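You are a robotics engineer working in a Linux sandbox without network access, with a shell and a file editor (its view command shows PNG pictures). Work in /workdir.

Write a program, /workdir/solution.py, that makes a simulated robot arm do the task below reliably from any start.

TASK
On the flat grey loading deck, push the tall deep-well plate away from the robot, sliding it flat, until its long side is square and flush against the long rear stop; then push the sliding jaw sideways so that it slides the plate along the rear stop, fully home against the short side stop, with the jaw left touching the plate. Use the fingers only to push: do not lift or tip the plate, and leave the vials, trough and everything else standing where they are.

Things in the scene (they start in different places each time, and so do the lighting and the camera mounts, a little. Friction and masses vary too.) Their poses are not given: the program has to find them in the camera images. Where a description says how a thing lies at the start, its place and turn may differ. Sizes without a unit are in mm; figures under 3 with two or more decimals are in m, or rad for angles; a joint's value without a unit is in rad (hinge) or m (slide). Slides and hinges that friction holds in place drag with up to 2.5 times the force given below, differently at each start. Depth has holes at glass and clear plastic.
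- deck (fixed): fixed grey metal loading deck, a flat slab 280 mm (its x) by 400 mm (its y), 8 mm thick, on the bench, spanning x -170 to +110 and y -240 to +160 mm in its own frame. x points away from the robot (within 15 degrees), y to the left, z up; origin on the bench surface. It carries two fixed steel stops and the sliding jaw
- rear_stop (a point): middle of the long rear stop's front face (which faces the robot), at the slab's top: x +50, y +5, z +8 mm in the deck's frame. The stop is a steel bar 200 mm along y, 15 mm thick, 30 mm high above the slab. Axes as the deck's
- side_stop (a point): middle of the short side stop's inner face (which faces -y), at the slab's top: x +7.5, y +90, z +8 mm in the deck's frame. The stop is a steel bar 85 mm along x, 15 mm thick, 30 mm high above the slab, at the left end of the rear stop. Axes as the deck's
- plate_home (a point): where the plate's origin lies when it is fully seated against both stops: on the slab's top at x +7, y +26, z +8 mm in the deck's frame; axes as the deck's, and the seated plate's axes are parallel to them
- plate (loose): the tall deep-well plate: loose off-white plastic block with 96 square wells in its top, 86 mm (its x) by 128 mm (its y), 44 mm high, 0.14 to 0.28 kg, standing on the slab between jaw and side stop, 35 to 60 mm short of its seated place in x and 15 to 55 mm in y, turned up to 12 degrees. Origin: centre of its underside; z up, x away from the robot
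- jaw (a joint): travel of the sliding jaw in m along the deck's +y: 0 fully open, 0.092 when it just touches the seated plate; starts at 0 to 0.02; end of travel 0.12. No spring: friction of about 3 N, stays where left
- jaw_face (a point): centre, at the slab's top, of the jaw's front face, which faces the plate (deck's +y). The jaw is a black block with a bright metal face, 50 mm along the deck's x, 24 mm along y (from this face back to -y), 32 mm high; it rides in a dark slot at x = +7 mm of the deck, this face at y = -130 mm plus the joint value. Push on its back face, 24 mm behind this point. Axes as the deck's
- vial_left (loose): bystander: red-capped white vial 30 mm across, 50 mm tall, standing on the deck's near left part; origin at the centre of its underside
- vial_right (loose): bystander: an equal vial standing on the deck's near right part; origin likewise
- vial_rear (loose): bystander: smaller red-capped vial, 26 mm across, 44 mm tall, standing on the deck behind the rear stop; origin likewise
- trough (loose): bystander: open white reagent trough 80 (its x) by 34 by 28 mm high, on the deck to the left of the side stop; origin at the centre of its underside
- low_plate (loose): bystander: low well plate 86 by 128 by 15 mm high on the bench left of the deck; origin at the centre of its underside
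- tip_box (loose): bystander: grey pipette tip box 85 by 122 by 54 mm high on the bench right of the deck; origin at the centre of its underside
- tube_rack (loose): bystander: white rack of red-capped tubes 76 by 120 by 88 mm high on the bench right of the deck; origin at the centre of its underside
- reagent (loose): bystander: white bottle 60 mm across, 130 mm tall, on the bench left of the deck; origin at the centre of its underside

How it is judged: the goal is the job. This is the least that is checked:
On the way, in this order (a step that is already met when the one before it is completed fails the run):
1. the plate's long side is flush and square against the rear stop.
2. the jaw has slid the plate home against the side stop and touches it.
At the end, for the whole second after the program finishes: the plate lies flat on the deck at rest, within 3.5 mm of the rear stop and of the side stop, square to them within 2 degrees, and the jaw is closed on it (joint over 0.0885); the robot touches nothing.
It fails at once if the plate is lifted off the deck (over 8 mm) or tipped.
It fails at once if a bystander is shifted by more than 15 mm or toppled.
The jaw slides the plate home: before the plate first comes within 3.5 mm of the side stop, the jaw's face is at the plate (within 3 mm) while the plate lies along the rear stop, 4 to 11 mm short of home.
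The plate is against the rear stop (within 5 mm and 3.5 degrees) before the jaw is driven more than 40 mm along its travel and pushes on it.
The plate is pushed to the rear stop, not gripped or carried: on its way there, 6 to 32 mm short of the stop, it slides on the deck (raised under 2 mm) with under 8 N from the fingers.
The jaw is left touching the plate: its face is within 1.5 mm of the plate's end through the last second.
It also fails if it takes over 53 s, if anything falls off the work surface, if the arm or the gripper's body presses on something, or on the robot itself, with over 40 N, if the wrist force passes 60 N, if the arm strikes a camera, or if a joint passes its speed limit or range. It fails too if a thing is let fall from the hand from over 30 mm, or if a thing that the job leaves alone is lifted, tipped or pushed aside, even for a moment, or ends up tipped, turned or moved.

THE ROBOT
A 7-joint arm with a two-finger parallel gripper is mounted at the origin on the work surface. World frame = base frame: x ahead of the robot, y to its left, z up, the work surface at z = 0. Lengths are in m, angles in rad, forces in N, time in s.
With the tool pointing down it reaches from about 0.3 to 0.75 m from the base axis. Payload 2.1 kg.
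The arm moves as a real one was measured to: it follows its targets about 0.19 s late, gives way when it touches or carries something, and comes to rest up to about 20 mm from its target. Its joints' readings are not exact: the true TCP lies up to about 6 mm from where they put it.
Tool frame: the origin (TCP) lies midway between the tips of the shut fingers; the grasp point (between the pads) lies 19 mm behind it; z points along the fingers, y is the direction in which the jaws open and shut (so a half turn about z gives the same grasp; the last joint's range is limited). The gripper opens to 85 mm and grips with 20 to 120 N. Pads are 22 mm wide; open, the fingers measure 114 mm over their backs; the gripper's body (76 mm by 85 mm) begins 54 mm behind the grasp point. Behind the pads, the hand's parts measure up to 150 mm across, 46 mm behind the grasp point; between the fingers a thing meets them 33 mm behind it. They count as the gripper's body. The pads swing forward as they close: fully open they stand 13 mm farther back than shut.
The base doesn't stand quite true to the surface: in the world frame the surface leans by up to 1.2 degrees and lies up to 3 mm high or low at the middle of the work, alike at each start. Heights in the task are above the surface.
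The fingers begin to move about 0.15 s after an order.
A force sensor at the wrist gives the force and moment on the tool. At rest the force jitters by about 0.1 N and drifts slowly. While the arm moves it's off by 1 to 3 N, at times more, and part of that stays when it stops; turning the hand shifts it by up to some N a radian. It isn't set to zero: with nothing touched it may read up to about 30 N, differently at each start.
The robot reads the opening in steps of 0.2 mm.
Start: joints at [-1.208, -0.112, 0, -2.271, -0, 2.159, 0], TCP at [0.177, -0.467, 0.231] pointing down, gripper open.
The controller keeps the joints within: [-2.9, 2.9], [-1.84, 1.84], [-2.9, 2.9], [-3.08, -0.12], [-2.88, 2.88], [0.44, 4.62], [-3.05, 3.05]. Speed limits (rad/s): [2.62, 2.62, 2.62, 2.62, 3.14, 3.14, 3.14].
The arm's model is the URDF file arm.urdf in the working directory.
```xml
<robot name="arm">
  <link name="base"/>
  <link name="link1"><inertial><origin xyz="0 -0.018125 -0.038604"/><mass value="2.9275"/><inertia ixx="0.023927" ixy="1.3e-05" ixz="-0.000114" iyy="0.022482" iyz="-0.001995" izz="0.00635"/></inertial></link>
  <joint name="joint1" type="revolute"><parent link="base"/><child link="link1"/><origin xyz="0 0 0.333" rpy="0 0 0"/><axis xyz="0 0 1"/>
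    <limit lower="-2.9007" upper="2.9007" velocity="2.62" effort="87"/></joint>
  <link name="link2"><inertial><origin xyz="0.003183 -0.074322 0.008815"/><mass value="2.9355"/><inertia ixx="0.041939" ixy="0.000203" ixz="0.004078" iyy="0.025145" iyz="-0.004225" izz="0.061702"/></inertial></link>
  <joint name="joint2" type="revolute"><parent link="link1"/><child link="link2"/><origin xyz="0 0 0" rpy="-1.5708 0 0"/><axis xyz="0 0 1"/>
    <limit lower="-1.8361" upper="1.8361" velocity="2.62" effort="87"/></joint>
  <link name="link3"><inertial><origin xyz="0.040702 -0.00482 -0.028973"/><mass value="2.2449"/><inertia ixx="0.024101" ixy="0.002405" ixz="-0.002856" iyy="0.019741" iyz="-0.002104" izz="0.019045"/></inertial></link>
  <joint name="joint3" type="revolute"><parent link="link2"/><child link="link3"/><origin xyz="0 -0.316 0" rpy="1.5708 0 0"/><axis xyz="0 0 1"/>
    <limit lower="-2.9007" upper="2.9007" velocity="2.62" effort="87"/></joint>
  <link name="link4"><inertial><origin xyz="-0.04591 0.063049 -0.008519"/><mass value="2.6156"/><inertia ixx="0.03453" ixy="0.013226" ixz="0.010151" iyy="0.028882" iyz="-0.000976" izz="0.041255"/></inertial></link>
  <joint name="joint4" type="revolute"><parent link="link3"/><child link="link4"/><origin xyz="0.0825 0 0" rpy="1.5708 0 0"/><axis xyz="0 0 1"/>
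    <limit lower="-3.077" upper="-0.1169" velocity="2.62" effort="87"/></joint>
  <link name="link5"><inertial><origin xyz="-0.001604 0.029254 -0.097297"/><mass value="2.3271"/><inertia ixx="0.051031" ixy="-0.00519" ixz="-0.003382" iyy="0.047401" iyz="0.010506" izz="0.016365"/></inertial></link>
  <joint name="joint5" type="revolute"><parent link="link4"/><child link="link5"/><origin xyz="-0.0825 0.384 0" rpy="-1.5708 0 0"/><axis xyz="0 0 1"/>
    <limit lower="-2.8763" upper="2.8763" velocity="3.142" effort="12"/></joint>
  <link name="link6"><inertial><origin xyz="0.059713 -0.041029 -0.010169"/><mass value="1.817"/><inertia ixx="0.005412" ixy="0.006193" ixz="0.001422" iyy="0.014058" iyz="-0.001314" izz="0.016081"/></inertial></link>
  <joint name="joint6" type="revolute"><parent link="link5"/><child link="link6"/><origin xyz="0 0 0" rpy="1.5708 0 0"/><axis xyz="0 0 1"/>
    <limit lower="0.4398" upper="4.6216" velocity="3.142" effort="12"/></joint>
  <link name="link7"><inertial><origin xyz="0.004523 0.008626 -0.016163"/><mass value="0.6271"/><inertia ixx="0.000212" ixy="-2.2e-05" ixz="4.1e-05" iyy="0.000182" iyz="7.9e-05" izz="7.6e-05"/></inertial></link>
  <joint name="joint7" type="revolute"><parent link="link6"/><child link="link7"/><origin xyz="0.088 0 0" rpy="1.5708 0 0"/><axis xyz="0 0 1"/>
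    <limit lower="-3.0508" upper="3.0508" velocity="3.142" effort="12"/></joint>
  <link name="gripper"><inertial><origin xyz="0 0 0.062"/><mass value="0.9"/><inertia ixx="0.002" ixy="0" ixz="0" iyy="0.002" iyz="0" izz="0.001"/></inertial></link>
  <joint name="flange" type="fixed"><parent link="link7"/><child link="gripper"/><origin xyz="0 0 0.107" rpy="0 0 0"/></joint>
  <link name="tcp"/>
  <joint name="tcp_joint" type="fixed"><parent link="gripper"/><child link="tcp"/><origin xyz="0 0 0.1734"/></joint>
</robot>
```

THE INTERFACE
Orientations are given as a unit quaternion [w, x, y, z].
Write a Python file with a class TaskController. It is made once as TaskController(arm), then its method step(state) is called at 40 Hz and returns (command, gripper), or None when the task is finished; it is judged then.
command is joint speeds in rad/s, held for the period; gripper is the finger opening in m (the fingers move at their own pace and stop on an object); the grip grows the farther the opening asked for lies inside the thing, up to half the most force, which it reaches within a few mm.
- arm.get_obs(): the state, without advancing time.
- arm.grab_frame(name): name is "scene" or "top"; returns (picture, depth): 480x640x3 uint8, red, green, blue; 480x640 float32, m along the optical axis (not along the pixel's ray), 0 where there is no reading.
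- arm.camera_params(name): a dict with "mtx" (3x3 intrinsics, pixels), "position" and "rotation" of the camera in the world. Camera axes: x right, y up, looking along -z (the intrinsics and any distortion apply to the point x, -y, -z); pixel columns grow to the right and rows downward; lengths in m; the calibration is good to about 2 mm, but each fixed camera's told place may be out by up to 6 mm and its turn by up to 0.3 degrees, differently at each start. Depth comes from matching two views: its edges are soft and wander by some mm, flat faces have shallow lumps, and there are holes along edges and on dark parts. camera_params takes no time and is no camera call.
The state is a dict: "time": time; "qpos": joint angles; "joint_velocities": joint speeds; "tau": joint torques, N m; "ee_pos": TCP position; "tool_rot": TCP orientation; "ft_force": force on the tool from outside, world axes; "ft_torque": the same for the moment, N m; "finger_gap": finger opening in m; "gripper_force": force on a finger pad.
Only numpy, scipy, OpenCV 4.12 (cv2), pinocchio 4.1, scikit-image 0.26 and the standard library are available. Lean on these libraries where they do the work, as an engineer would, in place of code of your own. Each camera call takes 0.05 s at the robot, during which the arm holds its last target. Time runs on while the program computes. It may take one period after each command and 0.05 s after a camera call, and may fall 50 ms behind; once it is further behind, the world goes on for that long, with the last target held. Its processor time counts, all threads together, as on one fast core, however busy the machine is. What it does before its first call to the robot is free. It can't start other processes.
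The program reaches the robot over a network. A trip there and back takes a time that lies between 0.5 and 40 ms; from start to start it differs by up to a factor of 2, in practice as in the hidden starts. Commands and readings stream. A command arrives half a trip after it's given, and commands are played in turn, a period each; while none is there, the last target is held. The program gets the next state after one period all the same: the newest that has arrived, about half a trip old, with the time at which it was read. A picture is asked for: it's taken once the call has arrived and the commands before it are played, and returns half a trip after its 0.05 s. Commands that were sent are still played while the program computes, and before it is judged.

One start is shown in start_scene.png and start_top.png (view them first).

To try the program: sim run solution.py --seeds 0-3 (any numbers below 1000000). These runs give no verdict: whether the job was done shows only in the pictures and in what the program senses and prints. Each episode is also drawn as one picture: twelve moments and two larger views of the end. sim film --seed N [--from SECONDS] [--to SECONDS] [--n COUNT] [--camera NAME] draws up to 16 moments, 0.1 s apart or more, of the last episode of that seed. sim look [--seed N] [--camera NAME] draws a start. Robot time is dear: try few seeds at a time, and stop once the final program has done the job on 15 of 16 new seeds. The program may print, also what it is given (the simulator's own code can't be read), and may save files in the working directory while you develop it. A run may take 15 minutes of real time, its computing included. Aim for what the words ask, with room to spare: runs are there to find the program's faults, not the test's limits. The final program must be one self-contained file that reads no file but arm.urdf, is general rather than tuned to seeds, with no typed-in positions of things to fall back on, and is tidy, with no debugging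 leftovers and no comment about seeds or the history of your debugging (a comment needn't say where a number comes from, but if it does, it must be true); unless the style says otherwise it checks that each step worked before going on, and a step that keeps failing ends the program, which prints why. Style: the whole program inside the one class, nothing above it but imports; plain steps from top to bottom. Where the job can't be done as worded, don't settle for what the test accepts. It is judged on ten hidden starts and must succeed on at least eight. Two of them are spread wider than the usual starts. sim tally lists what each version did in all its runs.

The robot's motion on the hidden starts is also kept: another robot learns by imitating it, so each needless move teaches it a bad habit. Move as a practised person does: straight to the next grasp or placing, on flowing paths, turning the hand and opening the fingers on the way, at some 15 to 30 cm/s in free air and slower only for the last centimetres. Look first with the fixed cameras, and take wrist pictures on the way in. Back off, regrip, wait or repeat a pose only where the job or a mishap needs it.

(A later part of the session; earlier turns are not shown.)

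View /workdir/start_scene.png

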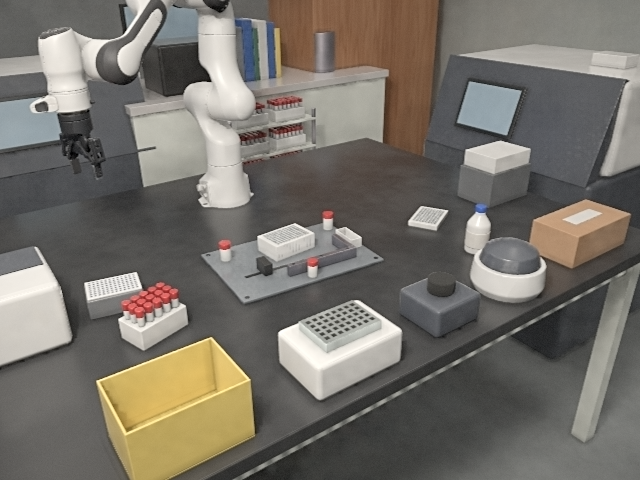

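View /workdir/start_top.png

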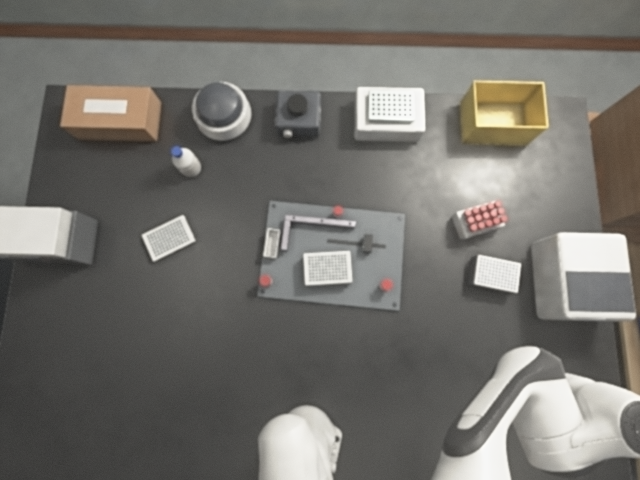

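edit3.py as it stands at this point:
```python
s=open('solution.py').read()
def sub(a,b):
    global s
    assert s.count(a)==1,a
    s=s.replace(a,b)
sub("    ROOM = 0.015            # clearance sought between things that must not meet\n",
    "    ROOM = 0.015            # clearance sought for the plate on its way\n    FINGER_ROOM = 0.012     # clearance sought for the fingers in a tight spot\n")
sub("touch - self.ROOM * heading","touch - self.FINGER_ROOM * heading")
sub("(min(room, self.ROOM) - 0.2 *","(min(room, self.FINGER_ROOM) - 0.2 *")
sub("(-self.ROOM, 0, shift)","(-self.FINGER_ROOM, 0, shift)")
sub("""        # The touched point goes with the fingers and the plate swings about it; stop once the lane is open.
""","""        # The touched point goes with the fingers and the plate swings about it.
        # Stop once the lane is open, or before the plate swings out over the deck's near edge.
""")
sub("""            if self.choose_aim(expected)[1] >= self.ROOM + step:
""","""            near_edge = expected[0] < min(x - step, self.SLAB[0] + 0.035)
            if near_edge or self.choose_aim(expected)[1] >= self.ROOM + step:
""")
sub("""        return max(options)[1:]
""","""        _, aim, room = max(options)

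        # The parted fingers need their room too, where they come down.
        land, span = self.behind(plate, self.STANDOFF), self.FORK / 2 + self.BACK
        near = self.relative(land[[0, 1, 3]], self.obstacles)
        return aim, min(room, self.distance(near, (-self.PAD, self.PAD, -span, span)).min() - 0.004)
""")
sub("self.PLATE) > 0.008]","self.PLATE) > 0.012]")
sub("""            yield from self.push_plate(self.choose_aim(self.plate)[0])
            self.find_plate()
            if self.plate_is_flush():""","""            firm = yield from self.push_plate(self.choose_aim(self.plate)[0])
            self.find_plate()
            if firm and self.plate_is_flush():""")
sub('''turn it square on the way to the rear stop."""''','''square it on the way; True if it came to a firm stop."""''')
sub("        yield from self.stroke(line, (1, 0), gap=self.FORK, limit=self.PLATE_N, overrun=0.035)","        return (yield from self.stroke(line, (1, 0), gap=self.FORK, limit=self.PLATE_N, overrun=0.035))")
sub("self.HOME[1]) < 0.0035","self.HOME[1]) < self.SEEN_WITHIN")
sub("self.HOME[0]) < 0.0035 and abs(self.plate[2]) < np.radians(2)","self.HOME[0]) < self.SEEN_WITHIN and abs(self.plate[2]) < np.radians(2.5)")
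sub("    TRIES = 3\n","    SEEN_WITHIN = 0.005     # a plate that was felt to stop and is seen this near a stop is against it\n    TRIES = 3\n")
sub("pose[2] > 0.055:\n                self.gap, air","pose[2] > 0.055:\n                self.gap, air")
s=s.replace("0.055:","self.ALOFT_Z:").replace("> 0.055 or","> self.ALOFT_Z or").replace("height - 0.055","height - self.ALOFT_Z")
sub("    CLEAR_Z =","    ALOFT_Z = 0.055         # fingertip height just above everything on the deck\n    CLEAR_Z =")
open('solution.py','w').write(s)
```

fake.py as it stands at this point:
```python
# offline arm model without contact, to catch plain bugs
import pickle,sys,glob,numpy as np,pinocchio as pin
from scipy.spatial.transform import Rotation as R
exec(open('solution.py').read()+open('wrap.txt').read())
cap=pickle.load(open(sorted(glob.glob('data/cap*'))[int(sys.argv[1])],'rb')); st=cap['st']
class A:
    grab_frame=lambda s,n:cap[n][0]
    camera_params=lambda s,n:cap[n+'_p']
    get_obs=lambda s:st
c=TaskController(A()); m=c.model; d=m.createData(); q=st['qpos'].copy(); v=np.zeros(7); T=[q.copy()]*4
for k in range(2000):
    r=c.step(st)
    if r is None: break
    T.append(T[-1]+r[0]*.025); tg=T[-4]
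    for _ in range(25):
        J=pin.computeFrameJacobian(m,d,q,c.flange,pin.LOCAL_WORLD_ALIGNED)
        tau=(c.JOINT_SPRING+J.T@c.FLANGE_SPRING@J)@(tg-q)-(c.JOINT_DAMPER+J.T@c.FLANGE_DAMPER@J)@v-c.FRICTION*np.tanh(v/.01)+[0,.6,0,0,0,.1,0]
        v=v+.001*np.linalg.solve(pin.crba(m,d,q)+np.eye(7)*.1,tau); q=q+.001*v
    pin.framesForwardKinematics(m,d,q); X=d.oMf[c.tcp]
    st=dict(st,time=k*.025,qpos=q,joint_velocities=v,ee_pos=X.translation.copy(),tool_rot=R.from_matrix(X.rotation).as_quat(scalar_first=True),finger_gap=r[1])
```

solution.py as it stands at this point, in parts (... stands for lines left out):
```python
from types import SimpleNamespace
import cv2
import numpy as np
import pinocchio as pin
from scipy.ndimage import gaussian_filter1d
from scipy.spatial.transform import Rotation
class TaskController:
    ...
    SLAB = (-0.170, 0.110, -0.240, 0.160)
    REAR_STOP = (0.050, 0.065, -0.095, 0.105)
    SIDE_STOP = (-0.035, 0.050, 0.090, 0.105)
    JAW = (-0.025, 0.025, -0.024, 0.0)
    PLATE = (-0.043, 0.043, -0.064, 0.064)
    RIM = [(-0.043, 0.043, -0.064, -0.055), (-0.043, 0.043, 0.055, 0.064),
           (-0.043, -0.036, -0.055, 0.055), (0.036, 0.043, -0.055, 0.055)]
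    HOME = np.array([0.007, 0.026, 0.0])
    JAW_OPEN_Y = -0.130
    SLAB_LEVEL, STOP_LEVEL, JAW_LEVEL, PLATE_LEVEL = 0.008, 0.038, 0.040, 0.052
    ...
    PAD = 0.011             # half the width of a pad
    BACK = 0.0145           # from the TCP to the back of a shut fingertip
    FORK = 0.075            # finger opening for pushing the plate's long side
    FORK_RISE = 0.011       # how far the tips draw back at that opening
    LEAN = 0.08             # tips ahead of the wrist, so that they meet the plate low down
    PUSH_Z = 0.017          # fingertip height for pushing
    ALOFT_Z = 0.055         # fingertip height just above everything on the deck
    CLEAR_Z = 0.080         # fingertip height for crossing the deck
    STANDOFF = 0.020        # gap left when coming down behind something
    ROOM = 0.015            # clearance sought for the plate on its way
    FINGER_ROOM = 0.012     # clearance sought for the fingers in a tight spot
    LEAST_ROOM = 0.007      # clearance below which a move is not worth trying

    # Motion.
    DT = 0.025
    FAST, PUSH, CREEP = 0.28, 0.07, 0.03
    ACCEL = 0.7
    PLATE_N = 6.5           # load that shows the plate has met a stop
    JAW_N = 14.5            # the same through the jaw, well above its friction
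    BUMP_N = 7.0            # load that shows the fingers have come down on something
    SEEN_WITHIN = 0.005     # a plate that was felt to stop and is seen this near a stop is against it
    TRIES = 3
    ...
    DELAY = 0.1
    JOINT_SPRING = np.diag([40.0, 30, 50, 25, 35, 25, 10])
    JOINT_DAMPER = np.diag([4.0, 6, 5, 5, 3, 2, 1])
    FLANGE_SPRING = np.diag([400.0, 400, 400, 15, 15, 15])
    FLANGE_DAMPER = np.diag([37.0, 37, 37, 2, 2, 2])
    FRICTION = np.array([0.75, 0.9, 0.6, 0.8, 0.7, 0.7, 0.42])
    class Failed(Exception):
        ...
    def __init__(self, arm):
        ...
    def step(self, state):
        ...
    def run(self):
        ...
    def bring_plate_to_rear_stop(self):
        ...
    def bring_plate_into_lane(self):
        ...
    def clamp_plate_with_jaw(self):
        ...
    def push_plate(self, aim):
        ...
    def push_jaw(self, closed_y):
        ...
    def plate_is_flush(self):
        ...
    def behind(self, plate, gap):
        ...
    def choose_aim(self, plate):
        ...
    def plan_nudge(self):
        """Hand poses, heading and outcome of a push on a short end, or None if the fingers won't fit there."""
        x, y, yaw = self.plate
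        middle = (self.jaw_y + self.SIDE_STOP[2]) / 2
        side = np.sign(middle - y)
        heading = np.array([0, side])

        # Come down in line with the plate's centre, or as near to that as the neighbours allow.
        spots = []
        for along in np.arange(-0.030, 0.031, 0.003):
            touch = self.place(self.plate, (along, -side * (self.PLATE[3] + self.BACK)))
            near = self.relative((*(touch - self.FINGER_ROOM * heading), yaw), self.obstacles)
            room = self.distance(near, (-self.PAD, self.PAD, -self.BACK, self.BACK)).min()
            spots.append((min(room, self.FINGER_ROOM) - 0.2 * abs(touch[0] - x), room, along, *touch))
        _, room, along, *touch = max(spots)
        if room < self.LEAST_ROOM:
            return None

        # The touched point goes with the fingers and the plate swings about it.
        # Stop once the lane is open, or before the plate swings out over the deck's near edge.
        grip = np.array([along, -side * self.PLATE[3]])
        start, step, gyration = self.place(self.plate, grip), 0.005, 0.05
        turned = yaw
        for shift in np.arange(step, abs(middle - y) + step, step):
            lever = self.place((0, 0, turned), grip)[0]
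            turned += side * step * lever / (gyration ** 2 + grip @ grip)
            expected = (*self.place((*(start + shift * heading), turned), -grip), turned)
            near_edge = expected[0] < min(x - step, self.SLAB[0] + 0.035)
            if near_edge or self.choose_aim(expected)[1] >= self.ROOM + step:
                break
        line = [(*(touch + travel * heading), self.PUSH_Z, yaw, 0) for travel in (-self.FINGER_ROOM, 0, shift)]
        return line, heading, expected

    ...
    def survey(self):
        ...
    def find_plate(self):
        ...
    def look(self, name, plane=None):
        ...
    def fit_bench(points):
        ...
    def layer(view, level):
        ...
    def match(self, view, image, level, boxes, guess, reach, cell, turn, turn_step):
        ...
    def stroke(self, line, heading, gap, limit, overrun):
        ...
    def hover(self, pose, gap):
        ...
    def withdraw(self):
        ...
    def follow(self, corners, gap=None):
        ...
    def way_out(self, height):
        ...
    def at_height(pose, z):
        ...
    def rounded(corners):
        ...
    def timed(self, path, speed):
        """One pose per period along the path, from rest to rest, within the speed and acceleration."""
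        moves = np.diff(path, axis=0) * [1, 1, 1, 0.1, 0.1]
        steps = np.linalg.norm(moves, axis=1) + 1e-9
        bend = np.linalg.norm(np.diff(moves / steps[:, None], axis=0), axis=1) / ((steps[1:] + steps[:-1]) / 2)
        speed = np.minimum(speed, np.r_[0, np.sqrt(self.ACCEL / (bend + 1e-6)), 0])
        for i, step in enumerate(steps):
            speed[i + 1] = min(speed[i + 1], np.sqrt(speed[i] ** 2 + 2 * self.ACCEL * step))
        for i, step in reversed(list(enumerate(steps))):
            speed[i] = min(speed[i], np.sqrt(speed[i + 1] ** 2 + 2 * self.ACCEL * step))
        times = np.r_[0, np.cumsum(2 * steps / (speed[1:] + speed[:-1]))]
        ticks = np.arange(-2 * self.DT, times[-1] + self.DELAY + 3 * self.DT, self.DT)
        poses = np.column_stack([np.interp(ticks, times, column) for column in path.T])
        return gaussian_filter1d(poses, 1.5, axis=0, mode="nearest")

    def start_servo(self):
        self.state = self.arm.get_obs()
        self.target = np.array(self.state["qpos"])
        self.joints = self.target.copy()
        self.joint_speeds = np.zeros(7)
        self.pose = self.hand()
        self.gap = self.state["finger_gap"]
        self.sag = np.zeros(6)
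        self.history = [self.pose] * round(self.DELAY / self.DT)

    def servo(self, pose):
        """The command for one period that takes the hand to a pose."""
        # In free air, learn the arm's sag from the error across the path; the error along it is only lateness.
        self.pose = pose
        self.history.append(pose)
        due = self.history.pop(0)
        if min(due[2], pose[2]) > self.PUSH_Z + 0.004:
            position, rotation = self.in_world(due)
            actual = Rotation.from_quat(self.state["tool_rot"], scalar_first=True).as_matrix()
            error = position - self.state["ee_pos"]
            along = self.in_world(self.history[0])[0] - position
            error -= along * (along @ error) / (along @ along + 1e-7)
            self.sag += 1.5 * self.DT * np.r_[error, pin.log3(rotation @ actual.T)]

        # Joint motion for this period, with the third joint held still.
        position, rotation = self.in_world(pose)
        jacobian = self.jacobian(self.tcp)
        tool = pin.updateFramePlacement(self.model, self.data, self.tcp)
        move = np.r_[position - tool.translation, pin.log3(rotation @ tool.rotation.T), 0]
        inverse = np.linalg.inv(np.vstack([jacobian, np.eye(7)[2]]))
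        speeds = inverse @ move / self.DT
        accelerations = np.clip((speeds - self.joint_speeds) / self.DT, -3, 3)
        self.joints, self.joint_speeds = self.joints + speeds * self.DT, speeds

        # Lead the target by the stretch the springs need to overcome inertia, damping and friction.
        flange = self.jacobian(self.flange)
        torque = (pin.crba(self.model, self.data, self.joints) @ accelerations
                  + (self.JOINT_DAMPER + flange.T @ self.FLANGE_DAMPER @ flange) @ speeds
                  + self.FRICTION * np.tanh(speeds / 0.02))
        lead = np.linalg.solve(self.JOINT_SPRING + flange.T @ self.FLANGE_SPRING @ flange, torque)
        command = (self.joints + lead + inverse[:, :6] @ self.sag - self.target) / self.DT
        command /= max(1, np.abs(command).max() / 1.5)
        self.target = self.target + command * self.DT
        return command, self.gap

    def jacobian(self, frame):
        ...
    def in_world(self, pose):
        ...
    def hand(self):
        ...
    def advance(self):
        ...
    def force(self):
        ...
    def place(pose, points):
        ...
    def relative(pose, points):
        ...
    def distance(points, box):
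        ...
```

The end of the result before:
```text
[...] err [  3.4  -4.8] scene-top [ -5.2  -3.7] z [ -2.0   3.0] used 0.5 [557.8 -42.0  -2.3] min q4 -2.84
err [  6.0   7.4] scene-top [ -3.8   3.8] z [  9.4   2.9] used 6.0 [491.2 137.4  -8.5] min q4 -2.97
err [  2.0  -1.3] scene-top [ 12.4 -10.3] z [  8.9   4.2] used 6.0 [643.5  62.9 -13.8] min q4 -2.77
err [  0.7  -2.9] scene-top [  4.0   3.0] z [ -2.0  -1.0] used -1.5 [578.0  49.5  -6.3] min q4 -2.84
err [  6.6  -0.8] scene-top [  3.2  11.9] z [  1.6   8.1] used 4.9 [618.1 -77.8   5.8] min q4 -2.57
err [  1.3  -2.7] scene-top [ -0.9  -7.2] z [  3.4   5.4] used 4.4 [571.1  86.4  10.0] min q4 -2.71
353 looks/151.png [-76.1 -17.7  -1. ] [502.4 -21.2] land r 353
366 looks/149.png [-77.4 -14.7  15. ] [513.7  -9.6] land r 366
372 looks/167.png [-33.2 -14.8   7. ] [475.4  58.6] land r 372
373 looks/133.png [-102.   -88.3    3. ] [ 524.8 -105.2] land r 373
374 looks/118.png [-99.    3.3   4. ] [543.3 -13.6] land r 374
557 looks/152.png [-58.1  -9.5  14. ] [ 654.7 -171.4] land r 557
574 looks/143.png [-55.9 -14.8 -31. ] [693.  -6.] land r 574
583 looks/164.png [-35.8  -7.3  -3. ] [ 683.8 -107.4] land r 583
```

```bash
cd /workdir; cat > edit4.py <<'E'
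s=open('solution.py').read()
def sub(a,b):
    global s
    assert s.count(a)==1,a
    s=s.replace(a,b)
sub("    ROOM = 0.015            # clearance sought for the plate on its way\n    FINGER_ROOM = 0.012     # clearance sought for the fingers in a tight spot\n",
    "    NUDGE_GAP = 0.013       # the same at the plate's ends, where space is tight\n    ROOM = 0.015            # clearance sought between things that must not meet\n")
sub("(min(room, self.FINGER_ROOM) - 0.2 *","(min(room, self.ROOM) - 0.2 *")
s=s.replace("FINGER_ROOM","NUDGE_GAP")
sub("""        return gaussian_filter1d(poses, 1.5""","""        poses[:, 4] = np.minimum(poses[:, 4], self.most_lean(poses))
        return gaussian_filter1d(poses, 1.5""")
sub("    def start_servo",'''    def most_lean(self, poses):
        """Near the base the wrist has to stay outward of the tips, or the elbow would fold to its limit."""
        x, y = self.place(self.deck, poses[:, :2]).T
        facing = np.maximum(np.cos(self.deck[2] + poses[:, 3] - np.arctan2(y, x)), 0.6)
        return (np.hypot(x, y) - self.UPRIGHT_RADIUS) / (self.HAND_LENGTH * facing)

    def start_servo''')
sub("    LEAN = ","    HAND_LENGTH = 0.28      # from the wrist to the TCP\n    UPRIGHT_RADIUS = 0.315  # nearest to the base that the hand is held upright\n    LEAN = ")
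sub("""        command = (self.joints + lead + inverse[:, :6] @ self.sag - self.target) / self.DT
""","""        target = np.clip(self.joints + lead + inverse[:, :6] @ self.sag,
                         self.model.lowerPositionLimit + 0.02, self.model.upperPositionLimit - 0.02)
        command = (target - self.target) / self.DT
""")
open('solution.py','w').write(s)
E
python edit4.py
# offline: pretend the deck is much nearer / farther and check joint ranges
for sh in -0.08,0.0 -0.08,0.15 -0.08,-0.15 0.2,0.1; do sed "s/^c=TaskController(A());/c=TaskController(A()); _s=c.start_servo\ndef ss():\n    c.deck[:2]+=[$sh]; c.plate[0]=-.115; _s()\nc.start_servo=ss;/" fake.py > f2.py; python f2.py 3 > o.txt; python - <<'E'
import pickle,numpy as np,os
f=[l.split()[1] for l in open('/workdir/o.txt') if l.startswith('log')][0]; D=pickle.load(open(f,'rb')); os.remove(f); L=D['log']
q=np.array([l['st']['qpos'] for l in L]); print(np.round(D['deck'],2),q.min(0).round(2),q.max(0).round(2),'min r %.3f'%min(np.hypot(*l['st']['ee_pos'][:2]) for l in L),'min lean %.2f'%min(l['pose'][4] for l in L))
E
done; cat solution.py
```

```text
[ 0.44  0.04 -0.24] [-1.21 -0.68 -0.   -2.99 -0.34  2.03 -0.01] [ 0.4   0.15  0.   -2.27  0.29  2.99  1.09] min r 0.245 min lean -0.30
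[ 0.44  0.19 -0.24] [-1.21 -0.71 -0.   -2.95 -0.3   1.92 -0.  ] [ 0.81  0.23  0.   -2.27  0.28  2.88  1.55] min r 0.231 min lean -0.41
[ 0.44 -0.11 -0.24] [-1.21 -0.64 -0.   -3.   -0.16  2.16 -0.04] [-0.13  0.17  0.   -2.27  0.14  3.03  0.42] min r 0.267 min lean -0.19
[ 0.72  0.14 -0.24] [-1.21 -0.45 -0.   -2.74 -0.13  2.16  0.  ] [ 0.4   0.78  0.   -1.55  0.    2.64  0.99] min r 0.377 min lean -0.01
from types import SimpleNamespace

import cv2
import numpy as np
import pinocchio as pin
from scipy.ndimage import gaussian_filter1d
from scipy.spatial.transform import Rotation


class TaskController:
    """Pushes the deep-well plate to the rear stop, then clamps it home with the sliding jaw.

    Planning is done in the deck's frame, with heights measured from the slab's top.
    A flat pose is (x, y, yaw), a hand pose (x, y, z, yaw, lean), a box (x0, x1, y0, y1).
    """

    # The deck and the plate; levels are heights above the bench.
    SLAB = (-0.170, 0.110, -0.240, 0.160)
    REAR_STOP = (0.050, 0.065, -0.095, 0.105)
    SIDE_STOP = (-0.035, 0.050, 0.090, 0.105)
    JAW = (-0.025, 0.025, -0.024, 0.0)
    PLATE = (-0.043, 0.043, -0.064, 0.064)
    RIM = [(-0.043, 0.043, -0.064, -0.055), (-0.043, 0.043, 0.055, 0.064),
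           (-0.043, -0.036, -0.055, 0.055), (0.036, 0.043, -0.055, 0.055)]
    HOME = np.array([0.007, 0.026, 0.0])
    JAW_OPEN_Y = -0.130
    SLAB_LEVEL, STOP_LEVEL, JAW_LEVEL, PLATE_LEVEL = 0.008, 0.038, 0.040, 0.052

    # The hand.
    PAD = 0.011             # half the width of a pad
    BACK = 0.0145           # from the TCP to the back of a shut fingertip
    FORK = 0.075            # finger opening for pushing the plate's long side
    FORK_RISE = 0.011       # how far the tips draw back at that opening
    HAND_LENGTH = 0.28      # from the wrist to the TCP
    UPRIGHT_RADIUS = 0.315  # nearest to the base that the hand is held upright
    LEAN = 0.08             # tips ahead of the wrist, so that they meet the plate low down
    PUSH_Z = 0.017          # fingertip height for pushing
    ALOFT_Z = 0.055         # fingertip height just above everything on the deck
    CLEAR_Z = 0.080         # fingertip height for crossing the deck
    STANDOFF = 0.020        # gap left when coming down behind something
    NUDGE_GAP = 0.013       # the same at the plate's ends, where space is tight
    ROOM = 0.015            # clearance sought between things that must not meet
    LEAST_ROOM = 0.007      # clearance below which a move is not worth trying

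    # Motion.
    DT = 0.025
    FAST, PUSH, CREEP = 0.28, 0.07, 0.03
    ACCEL = 0.7
    PLATE_N = 6.5           # load that shows the plate has met a stop
    JAW_N = 14.5            # the same through the jaw, well above its friction
    BUMP_N = 7.0            # load that shows the fingers have come down on something
    SEEN_WITHIN = 0.005     # a plate that was felt to stop and is seen this near a stop is against it
    TRIES = 3

    # The arm follows its target late, through springs and dampers at the joints and at the flange.
    DELAY = 0.1
    JOINT_SPRING = np.diag([40.0, 30, 50, 25, 35, 25, 10])
    JOINT_DAMPER = np.diag([4.0, 6, 5, 5, 3, 2, 1])
    FLANGE_SPRING = np.diag([400.0, 400, 400, 15, 15, 15])
    FLANGE_DAMPER = np.diag([37.0, 37, 37, 2, 2, 2])
    FRICTION = np.array([0.75, 0.9, 0.6, 0.8, 0.7, 0.7, 0.42])

    class Failed(Exception):
        """A step did not work; the message says why."""

    def __init__(self, arm):
        self.arm = arm
        self.model = pin.buildModelFromUrdf("arm.urdf")
        self.data = self.model.createData()
        self.tcp = self.model.getFrameId("tcp")
        self.flange = self.model.getFrameId("gripper")
        self.standoff = self.STANDOFF
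        self.script = self.run()

    def step(self, state):
        self.state = state
        try:
            return next(self.script, None)
        except self.Failed as reason:
            print(f"Stopped: {reason}")
            return None

    # ---------------------------------------------------------------- the job

    def run(self):
        self.survey()
        self.start_servo()
        yield from self.bring_plate_to_rear_stop()
        yield from self.clamp_plate_with_jaw()
        print("Done: the plate is home and the jaw is closed on it.")

    def bring_plate_to_rear_stop(self):
        for _ in range(self.TRIES):
            yield from self.bring_plate_into_lane()
            firm = yield from self.push_plate(self.choose_aim(self.plate)[0])
            self.find_plate()
            if firm and self.plate_is_flush():
                return
        yield from self.withdraw()
        raise self.Failed("the plate will not lie flush against the rear stop")

    def bring_plate_into_lane(self):
        """Nudge the plate sideways if a push could not steer it between the jaw and the side stop."""
        for _ in range(self.TRIES):
            if self.choose_aim(self.plate)[1] >= self.LEAST_ROOM:
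                return
            nudge = self.plan_nudge()
            if nudge is None:
                return
            line, heading, expected = nudge
            yield from self.stroke(line, heading, gap=0.0, limit=self.PLATE_N, overrun=0.0)
            # The hand hides the plate from the camera until it is over the place for the next push.
            yield from self.hover(self.behind(expected, self.standoff), gap=self.FORK)
            self.find_plate()
        if self.choose_aim(self.plate)[1] < 0:
            raise self.Failed("the plate will not come out from behind the jaw or the side stop")

    def clamp_plate_with_jaw(self):
        closed_y = self.HOME[1] + self.PLATE[2]
        for attempt in range(self.TRIES):
            if attempt and not self.plate_is_flush():
                yield from self.push_plate(self.plate[1])
            firm = yield from self.push_jaw(closed_y)
            yield from self.withdraw()
            self.find_plate()
            home = self.plate_is_flush() and abs(self.plate[1] - self.HOME[1]) < self.SEEN_WITHIN
            if home and firm and abs(self.jaw_y - closed_y) < 0.015:
                return
        raise self.Failed("the jaw will not clamp the plate home against the side stop")

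    def push_plate(self, aim):
        """Meet the long side with both fingers and square it on the way; True if it came to a firm stop."""
        touch = self.behind(self.plate, 0)
        end = self.behind((self.HOME[0], aim, 0), 0)
        end[0] = max(end[0], touch[0] + 0.005)
        line = [self.behind(self.plate, self.standoff), touch, end]
        return (yield from self.stroke(line, (1, 0), gap=self.FORK, limit=self.PLATE_N, overrun=0.035))

    def push_jaw(self, closed_y):
        """Drive the jaw by its back face with the shut fingers; True if it came to a firm stop."""
        reach = self.JAW[2] - self.BACK
        start_y = min(self.jaw_y, closed_y)
        give = 0.012        # the hand trails by about this much against the jaw's friction
        line = [(self.HOME[0], y + reach, self.PUSH_Z, 0, 0)
                for y in (start_y - self.standoff, start_y, closed_y + give)]
        firm = yield from self.stroke(line, (0, 1), gap=0.0, limit=self.JAW_N, overrun=0.045)
        self.jaw_y = max(self.jaw_y, self.hand()[1] - reach)
        return firm

    def plate_is_flush(self):
        return abs(self.plate[0] - self.HOME[0]) < self.SEEN_WITHIN and abs(self.plate[2]) < np.radians(2.5)

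    # ---------------------------------------------------------------- planning

    def behind(self, plate, gap):
        """The hand pose with the parted fingers `gap` short of the plate's near long side."""
        xy = self.place(plate, (self.PLATE[0] - self.PAD - gap, 0))
        return np.array([*xy, self.PUSH_Z - self.FORK_RISE, plate[2], self.LEAN])

    def choose_aim(self, plate):
        """The y to push the plate to, as straight as the jaw and side stop allow, and the room that leaves."""
        x0, x1, y0, y1 = self.PLATE
        outline = np.linspace([(x0, y0), (x1, y0), (x1, y1)], [(x1, y0), (x1, y1), (x0, y1)], 20).reshape(-1, 2)
        jaw = np.add(self.JAW, [self.HOME[0], self.HOME[0], self.jaw_y, self.jaw_y])
        face = self.place(plate, (x0, 0))
        length = max(self.HOME[0] + x0 - face[0], 0)
        turn = np.clip(plate[2], -4.5 * length, 4.5 * length)       # the most that a push this long turns it
        parts = np.linspace(0.1, 1, 10)
        turning = np.array([self.place((*face, plate[2] - part * turn), outline - [x0, 0]) for part in parts])
        options = []
        for slope in np.linspace(-0.3, 0.3, 13):
            swept = (turning + np.outer(parts, [length, slope * length])[:, None]).reshape(-1, 2)
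            # Keep farther from the side stop: the last of that way is for the jaw to do.
            room = min(self.distance(swept, jaw).min(), self.distance(swept, self.SIDE_STOP).min() - 0.004)
            options.append((min(room, self.ROOM) - 0.005 * abs(slope), face[1] + slope * length, room))
        _, aim, room = max(options)

        # The parted fingers need their room too, where they come down.
        land, span = self.behind(plate, self.STANDOFF), self.FORK / 2 + self.BACK
        near = self.relative(land[[0, 1, 3]], self.obstacles)
        return aim, min(room, self.distance(near, (-self.PAD, self.PAD, -span, span)).min() - 0.004)

    def plan_nudge(self):
        """Hand poses, heading and outcome of a push on a short end, or None if the fingers won't fit there."""
        x, y, yaw = self.plate
        middle = (self.jaw_y + self.SIDE_STOP[2]) / 2
        side = np.sign(middle - y)
        heading = np.array([0, side])

        # Come down in line with the plate's centre, or as near to that as the neighbours allow.
        spots = []
        for along in np.arange(-0.030, 0.031, 0.003):
            touch = self.place(self.plate, (along, -side * (self.PLATE[3] + self.BACK)))
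            near = self.relative((*(touch - self.NUDGE_GAP * heading), yaw), self.obstacles)
            room = self.distance(near, (-self.PAD, self.PAD, -self.BACK, self.BACK)).min()
            spots.append((min(room, self.ROOM) - 0.2 * abs(touch[0] - x), room, along, *touch))
        _, room, along, *touch = max(spots)
        if room < self.LEAST_ROOM:
            return None

        # The touched point goes with the fingers and the plate swings about it.
        # Stop once the lane is open, or before the plate swings out over the deck's near edge.
        grip = np.array([along, -side * self.PLATE[3]])
        start, step, gyration = self.place(self.plate, grip), 0.005, 0.05
        turned = yaw
        for shift in np.arange(step, abs(middle - y) + step, step):
            lever = self.place((0, 0, turned), grip)[0]
            turned += side * step * lever / (gyration ** 2 + grip @ grip)
            expected = (*self.place((*(start + shift * heading), turned), -grip), turned)
            near_edge = expected[0] < min(x - step, self.SLAB[0] + 0.035)
            if near_edge or self.choose_aim(expected)[1] >= self.ROOM + step:
                break
        line = [(*(touch + travel * heading), self.PUSH_Z, yaw, 0) for travel in (-self.NUDGE_GAP, 0, shift)]
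        return line, heading, expected

    # ---------------------------------------------------------------- seeing

    def survey(self):
        """Find the deck, the plate, the jaw and whatever else stands on the deck."""
        top, scene = self.look("top"), self.look("scene")
        stops = [self.REAR_STOP, self.SIDE_STOP]

        # Heights pick each thing out; the picture's sharper edges then fix its pose.
        deck, score = self.match(top, self.layer(top, self.STOP_LEVEL), self.STOP_LEVEL, stops,
                                 (0.55, 0, 0), reach=0.32, cell=0.004, turn=30, turn_step=3)
        if score < 0.4:
            raise self.Failed("the deck's stops are not in view")
        deck, _ = self.match(top, top.grey, self.SLAB_LEVEL, [self.SLAB], deck, 0.010, 0.002, 3, 0.5)
        deck, _ = self.match(top, top.grey, self.STOP_LEVEL, stops, deck, 0.004, 0.001, 0.5, 0.25)

        middle = (*self.place(deck, (-0.06, -0.02)), deck[2])
        plate, score = self.match(top, self.layer(top, self.PLATE_LEVEL), self.PLATE_LEVEL, [self.PLATE],
                                  middle, 0.09, 0.003, 44, 4)
        if score < 0.4:
            raise self.Failed("the plate is not on the deck")
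        plate, _ = self.match(top, top.grey, self.PLATE_LEVEL, [self.PLATE], plate, 0.008, 0.001, 5, 0.5)
        self.plate = np.append(self.relative(deck, plate[:2]), plate[2] - deck[2])

        slot = (*self.place(deck, (self.HOME[0], self.JAW_OPEN_Y + 0.010)), deck[2])
        jaw, score = self.match(top, self.layer(top, self.JAW_LEVEL), self.JAW_LEVEL, [self.JAW],
                                slot, 0.024, 0.002, 0, 1)
        if score < 0.2:
            raise self.Failed("the jaw is not in its slot")
        self.jaw_y = max(self.relative(deck, jaw[:2])[1], self.JAW_OPEN_Y)

        standing = top.points[top.height > self.SLAB_LEVEL + 0.018][:, :2]
        standing = standing[self.distance(self.relative(plate, standing), self.PLATE) > 0.012]
        standing = self.relative(deck, standing)
        self.obstacles = standing[self.distance(standing, self.SLAB) < 0.05]

        # The scene camera watches the plate from here on, so tie it to the deck through the plate.
        seen, _ = self.match(scene, scene.grey, self.PLATE_LEVEL, self.RIM, plate, 0.030, 0.001, 1, 0.5)
        self.scene_plane, self.scene_deck = scene.plane, deck + np.append(seen[:2] - plate[:2], 0)

        # Each camera's calibration is a little off, so the arm goes by a mean of both.
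        self.deck = 0.6 * deck + 0.4 * self.scene_deck
        bench = (top.plane + scene.plane) / 2
        self.slope = self.relative((0, 0, deck[2]), bench[:2])
        self.slab_z = np.clip(bench @ [*deck[:2], 1], -0.006, 0.006) + self.SLAB_LEVEL

    def find_plate(self):
        """Update the plate's pose from a new look with the scene camera."""
        view, deck = self.look("scene", self.scene_plane), self.scene_deck
        middle = (*self.place(deck, (-0.05, -0.02)), deck[2])
        pose, score = self.match(view, self.layer(view, self.PLATE_LEVEL), self.PLATE_LEVEL, [self.PLATE],
                                 middle, 0.10, 0.004, 44, 4)
        if score < 0.2:
            raise self.Failed("the plate is no longer in view on the deck")
        # In this slanting view the upper edge of the sides passes for top, which draws the fit to the camera.
        away = pose[:2] - view.position[:2]
        pose[:2] += 0.010 * away / np.linalg.norm(away)
        pose, _ = self.match(view, view.grey, self.PLATE_LEVEL, self.RIM, pose, 0.012, 0.002, 16, 2)
        pose, _ = self.match(view, view.grey, self.PLATE_LEVEL, self.RIM, pose, 0.003, 0.001, 2, 0.5)
        self.plate = np.append(self.relative(deck, pose[:2]), pose[2] - deck[2])

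    def look(self, name, plane=None):
        """One camera's log-brightness picture, world points, bench plane and heights above that plane."""
        picture, depth = self.arm.grab_frame(name)
        camera = self.arm.camera_params(name)
        rotation = Rotation.from_quat(camera["rotation"], scalar_first=True).as_matrix()
        project = camera["mtx"] @ np.diag([1, -1, -1]) @ rotation.T
        rows, columns = np.indices(depth.shape, np.float32)
        points = cv2.transform(cv2.merge([columns * depth, rows * depth, depth]),
                               np.column_stack([np.linalg.inv(project), camera["position"]]))
        if plane is None:
            plane = self.fit_bench(points)
        height = cv2.transform(points, np.array([[-plane[0], -plane[1], 1, -plane[2]]])) * (depth > 0)
        grey = np.log(cv2.cvtColor(picture, cv2.COLOR_RGB2GRAY) + np.float32(20))
        return SimpleNamespace(grey=grey, points=points, plane=plane, height=height,
                               project=project, position=camera["position"])

    @staticmethod
    def fit_bench(points):
        """The bench as (a, b, c) in z = a x + b y + c."""
        x, y, z = points[::4, ::4].reshape(-1, 3).T.astype(float)
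        terms = np.column_stack([x, y, np.ones_like(x)])
        in_reach = (x > 0.2) & (x < 0.8) & (np.abs(y) < 0.5)
        plane = np.zeros(3)
        for band in (0.03, 0.01, 0.006, 0.004, 0.004):
            flat = in_reach & (np.abs(terms @ plane - z) < band)
            plane = np.linalg.lstsq(terms[flat], z[flat], rcond=None)[0]
        return plane

    @staticmethod
    def layer(view, level):
        """An image that is bright where the surface lies at the given level."""
        return np.clip(1.5 - np.abs(view.height - level) / 0.010, 0, 1)

    def match(self, view, image, level, boxes, guess, reach, cell, turn, turn_step):
        """World pose and edge contrast of a bright shape made of boxes, lying at the given level.

        The search covers `reach` metres and `turn` degrees either way from the guess.
        """
        boxes = np.array(boxes)
        edge = 0.002 + 2 * cell
        xs = np.arange(boxes[:, 0].min() - 3 * edge, boxes[:, 1].max() + 3 * edge, cell)
        ys = np.arange(boxes[:, 2].min() - 3 * edge, boxes[:, 3].max() + 3 * edge, cell)
        shape = np.zeros((len(ys), len(xs)), np.float32)
        for x0, x1, y0, y1 in boxes:
            shape += np.outer(np.clip(np.minimum(ys - y0, y1 - ys) / cell + 0.5, 0, 1),
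                              np.clip(np.minimum(xs - x0, x1 - xs) / cell + 0.5, 0, 1))
        template = shape - cv2.GaussianBlur(shape, (0, 0), edge / cell)

        n = round(reach / cell)
        grid = np.array([[cell, 0, xs[0] - n * cell], [0, cell, ys[0] - n * cell], [0, 0, 1]])
        lift = np.array([[1, 0, 0], [0, 1, 0], view.plane + [0, 0, level]])
        to_pixels = view.project @ (lift - np.outer(view.position, [0, 0, 1]))
        fits = []
        for yaw in guess[2] + np.radians(np.arange(-turn, turn + turn_step / 2, turn_step)):
            c, s = np.cos(yaw), np.sin(yaw)
            frame = np.array([[c, -s, guess[0]], [s, c, guess[1]], [0, 0, 1]])
            plan = cv2.warpPerspective(image, to_pixels @ frame @ grid, (len(xs) + 2 * n, len(ys) + 2 * n),
                                       flags=cv2.INTER_LINEAR | cv2.WARP_INVERSE_MAP)
            _, score, _, (i, j) = cv2.minMaxLoc(cv2.matchTemplate(plan, template, cv2.TM_CCORR))
            fits.append((score, *(frame @ [(i - n) * cell, (j - n) * cell, 1])[:2], yaw))
        score, *pose = max(fits)
        return np.array(pose), score / (template * shape).sum()

    # ---------------------------------------------------------------- moving

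    def stroke(self, line, heading, gap, limit, overrun):
        """Arc over the deck, come down and push, in one movement; True if the push stalled at `limit` newtons.

        `line` holds the hand poses for landing, for first touch and for the end of the push. The arm
        gives way under load, so a push that is to end on a stop is aimed `overrun` past its end.
        """
        land, touch, end = np.array(line, float)
        height = max(self.CLEAR_Z, 0.5 * self.pose[2])
        corners = self.way_out(self.CLEAR_Z) + [
            (self.at_height(land, height), height - self.ALOFT_Z), (land, 0.008), (touch, 0.005),
            (end, 0.005), (end + np.r_[np.multiply(heading, overrun), 0, 0, 0], 0)]
        path = self.rounded(corners)
        landed = np.arange(len(path)) > np.flatnonzero(path[:, 2] > land[2] + 1e-6)[-1]
        to_land = np.linalg.norm((land - path)[:, :3], axis=1)
        to_end = (end - path)[:, :2] @ heading
        speed = np.where(landed, np.interp(to_end, [0.003, 0.018], [self.CREEP, self.PUSH]),
                         np.interp(to_land, [0.01, 0.06], [self.PUSH, self.FAST]))

        self.heading = np.array(heading, float)
        airborne, free = False, []
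        for pose in self.timed(path, speed):
            yield self.servo(pose)
            if pose[2] > self.ALOFT_Z:
                self.gap, airborne = gap, True
            if not airborne:
                continue
            if pose[2] > self.ALOFT_Z or not free:
                free.append(self.force())
            load = self.force() - np.median(free[-20:], axis=0)
            if load[2] > self.BUMP_N and self.hand()[2] > land[2] + 0.008:
                self.standoff += 0.008
                yield from self.follow([(self.pose, 0), (self.at_height(self.pose, self.CLEAR_Z), 0)])
                return False
            if pose[2] < land[2] + 1e-4 and -load[:2] @ heading > limit and self.advance() < 0.008:
                return True
        return False

    def hover(self, pose, gap):
        """Leave the last push and come to rest above a hand pose."""
        yield from self.follow(self.way_out(self.CLEAR_Z) + [(self.at_height(pose, self.CLEAR_Z), 0)], gap)

    def withdraw(self):
        """Leave the last push and come to rest well above the deck."""
        corners = self.way_out(self.CLEAR_Z + 0.020)
        if len(corners) > 1:
            yield from self.follow(corners)

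    def follow(self, corners, gap=None):
        for pose in self.timed(self.rounded(corners), self.FAST):
            if gap is not None and pose[2] > self.ALOFT_Z:
                self.gap = gap
            yield self.servo(pose)

    def way_out(self, height):
        """The first corners of a path: after a push, take the load off and open a gap before rising."""
        if self.pose[2] > self.ALOFT_Z:
            return [(self.pose, 0)]
        sunk = max((self.pose - self.hand())[:2] @ self.heading, 0)
        back = self.pose - np.r_[(sunk + 0.018) * self.heading, 0, 0, 0]
        return [(self.pose, 0), (back, 0.012), (self.at_height(back, height), 0.025)]

    @staticmethod
    def at_height(pose, z):
        return np.r_[pose[:2], z, pose[3:]]

    @staticmethod
    def rounded(corners):
        """Poses about 1 mm apart along straight lines through (pose, radius) corners, rounded off."""
        radii = np.array([0] + [radius for _, radius in corners[1:-1]] + [0])
        corners = np.array([pose for pose, _ in corners])
        legs = np.diff(corners, axis=0)
        lengths = np.linalg.norm(legs[:, :3], axis=1) + 1e-9
        scale = legs / np.maximum(lengths, radii[:-1] + radii[1:])[:, None]
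        starts, ends = corners[:-1] + scale * radii[:-1, None], corners[1:] - scale * radii[1:, None]
        t = np.linspace(0, 1, 30)[:, None]
        pieces = [corners[:1]]
        for end, corner, start in zip(ends, corners[1:], starts[1:]):
            pieces.append((1 - t) ** 2 * end + 2 * t * (1 - t) * corner + t ** 2 * start)
        path = np.vstack(pieces + [corners[-1:]])
        along = np.r_[0, np.cumsum(np.linalg.norm(np.diff(path[:, :3], axis=0), axis=1))]
        samples = np.linspace(0, along[-1], int(along[-1] / 0.001) + 3)
        return np.column_stack([np.interp(samples, along, column) for column in path.T])

    def timed(self, path, speed):
        """One pose per period along the path, from rest to rest, within the speed and acceleration."""
        moves = np.diff(path, axis=0) * [1, 1, 1, 0.1, 0.1]
        steps = np.linalg.norm(moves, axis=1) + 1e-9
        bend = np.linalg.norm(np.diff(moves / steps[:, None], axis=0), axis=1) / ((steps[1:] + steps[:-1]) / 2)
        speed = np.minimum(speed, np.r_[0, np.sqrt(self.ACCEL / (bend + 1e-6)), 0])
        for i, step in enumerate(steps):
            speed[i + 1] = min(speed[i + 1], np.sqrt(speed[i] ** 2 + 2 * self.ACCEL * step))
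        for i, step in reversed(list(enumerate(steps))):
            speed[i] = min(speed[i], np.sqrt(speed[i + 1] ** 2 + 2 * self.ACCEL * step))
        times = np.r_[0, np.cumsum(2 * steps / (speed[1:] + speed[:-1]))]
        ticks = np.arange(-2 * self.DT, times[-1] + self.DELAY + 3 * self.DT, self.DT)
        poses = np.column_stack([np.interp(ticks, times, column) for column in path.T])
        poses[:, 4] = np.minimum(poses[:, 4], self.most_lean(poses))
        return gaussian_filter1d(poses, 1.5, axis=0, mode="nearest")

    def most_lean(self, poses):
        """Near the base the wrist has to stay outward of the tips, or the elbow would fold to its limit."""
        x, y = self.place(self.deck, poses[:, :2]).T
        facing = np.maximum(np.cos(self.deck[2] + poses[:, 3] - np.arctan2(y, x)), 0.6)
        return (np.hypot(x, y) - self.UPRIGHT_RADIUS) / (self.HAND_LENGTH * facing)

    def start_servo(self):
        self.state = self.arm.get_obs()
        self.target = np.array(self.state["qpos"])
        self.joints = self.target.copy()
        self.joint_speeds = np.zeros(7)
        self.pose = self.hand()
        self.gap = self.state["finger_gap"]
        self.sag = np.zeros(6)
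        self.history = [self.pose] * round(self.DELAY / self.DT)

    def servo(self, pose):
        """The command for one period that takes the hand to a pose."""
        # In free air, learn the arm's sag from the error across the path; the error along it is only lateness.
        self.pose = pose
        self.history.append(pose)
        due = self.history.pop(0)
        if min(due[2], pose[2]) > self.PUSH_Z + 0.004:
            position, rotation = self.in_world(due)
            actual = Rotation.from_quat(self.state["tool_rot"], scalar_first=True).as_matrix()
            error = position - self.state["ee_pos"]
            along = self.in_world(self.history[0])[0] - position
            error -= along * (along @ error) / (along @ along + 1e-7)
            self.sag += 1.5 * self.DT * np.r_[error, pin.log3(rotation @ actual.T)]

        # Joint motion for this period, with the third joint held still.
        position, rotation = self.in_world(pose)
        jacobian = self.jacobian(self.tcp)
        tool = pin.updateFramePlacement(self.model, self.data, self.tcp)
        move = np.r_[position - tool.translation, pin.log3(rotation @ tool.rotation.T), 0]
        inverse = np.linalg.inv(np.vstack([jacobian, np.eye(7)[2]]))
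        speeds = inverse @ move / self.DT
        accelerations = np.clip((speeds - self.joint_speeds) / self.DT, -3, 3)
        self.joints, self.joint_speeds = self.joints + speeds * self.DT, speeds

        # Lead the target by the stretch the springs need to overcome inertia, damping and friction.
        flange = self.jacobian(self.flange)
        torque = (pin.crba(self.model, self.data, self.joints) @ accelerations
                  + (self.JOINT_DAMPER + flange.T @ self.FLANGE_DAMPER @ flange) @ speeds
                  + self.FRICTION * np.tanh(speeds / 0.02))
        lead = np.linalg.solve(self.JOINT_SPRING + flange.T @ self.FLANGE_SPRING @ flange, torque)
        target = np.clip(self.joints + lead + inverse[:, :6] @ self.sag,
                         self.model.lowerPositionLimit + 0.02, self.model.upperPositionLimit - 0.02)
        command = (target - self.target) / self.DT
        command /= max(1, np.abs(command).max() / 1.5)
        self.target = self.target + command * self.DT
        return command, self.gap

    def jacobian(self, frame):
        pin.computeJointJacobians(self.model, self.data, self.joints)
        return pin.getFrameJacobian(self.model, self.data, frame, pin.LOCAL_WORLD_ALIGNED)

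    def in_world(self, pose):
        """World position and rotation of the tool, pointing down, at a hand pose."""
        position = np.append(self.place(self.deck, pose[:2]), self.slab_z + self.slope @ pose[:2] + pose[2])
        return position, pin.rpy.rpyToMatrix(np.pi, -pose[4], self.deck[2] + pose[3])

    def hand(self):
        """The measured hand pose."""
        xy = self.relative(self.deck, self.state["ee_pos"][:2])
        z = self.state["ee_pos"][2] - self.slab_z - self.slope @ xy
        yaw, pitch, _ = Rotation.from_quat(self.state["tool_rot"], scalar_first=True).as_euler("ZYX")
        return np.array([*xy, z, yaw - self.deck[2], -pitch])

    def advance(self):
        """The measured speed of the hand along the push."""
        velocity = self.jacobian(self.tcp)[:2] @ self.state["joint_velocities"]
        return velocity @ self.place((0, 0, self.deck[2]), self.heading)

    def force(self):
        """The wrist force in the deck's axes."""
        force = self.state["ft_force"]
        return np.append(self.relative((0, 0, self.deck[2]), force[:2]), force[2])

    # ---------------------------------------------------------------- plane geometry

    @staticmethod
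    def place(pose, points):
        """Points given in a flat pose's own frame, in the frame outside it."""
        c, s = np.cos(pose[2]), np.sin(pose[2])
        return np.asarray(points) @ [[c, s], [-s, c]] + pose[:2]

    @staticmethod
    def relative(pose, points):
        """The inverse of place."""
        c, s = np.cos(pose[2]), np.sin(pose[2])
        return (np.asarray(points) - pose[:2]) @ [[c, -s], [s, c]]

    @staticmethod
    def distance(points, box):
        """Distance of each point from a box, negative inside it."""
        out = np.maximum([box[0], box[2]] - points, points - [box[1], box[3]])
        return np.linalg.norm(np.maximum(out, 0), axis=1) + np.minimum(out.max(axis=1), 0)
```

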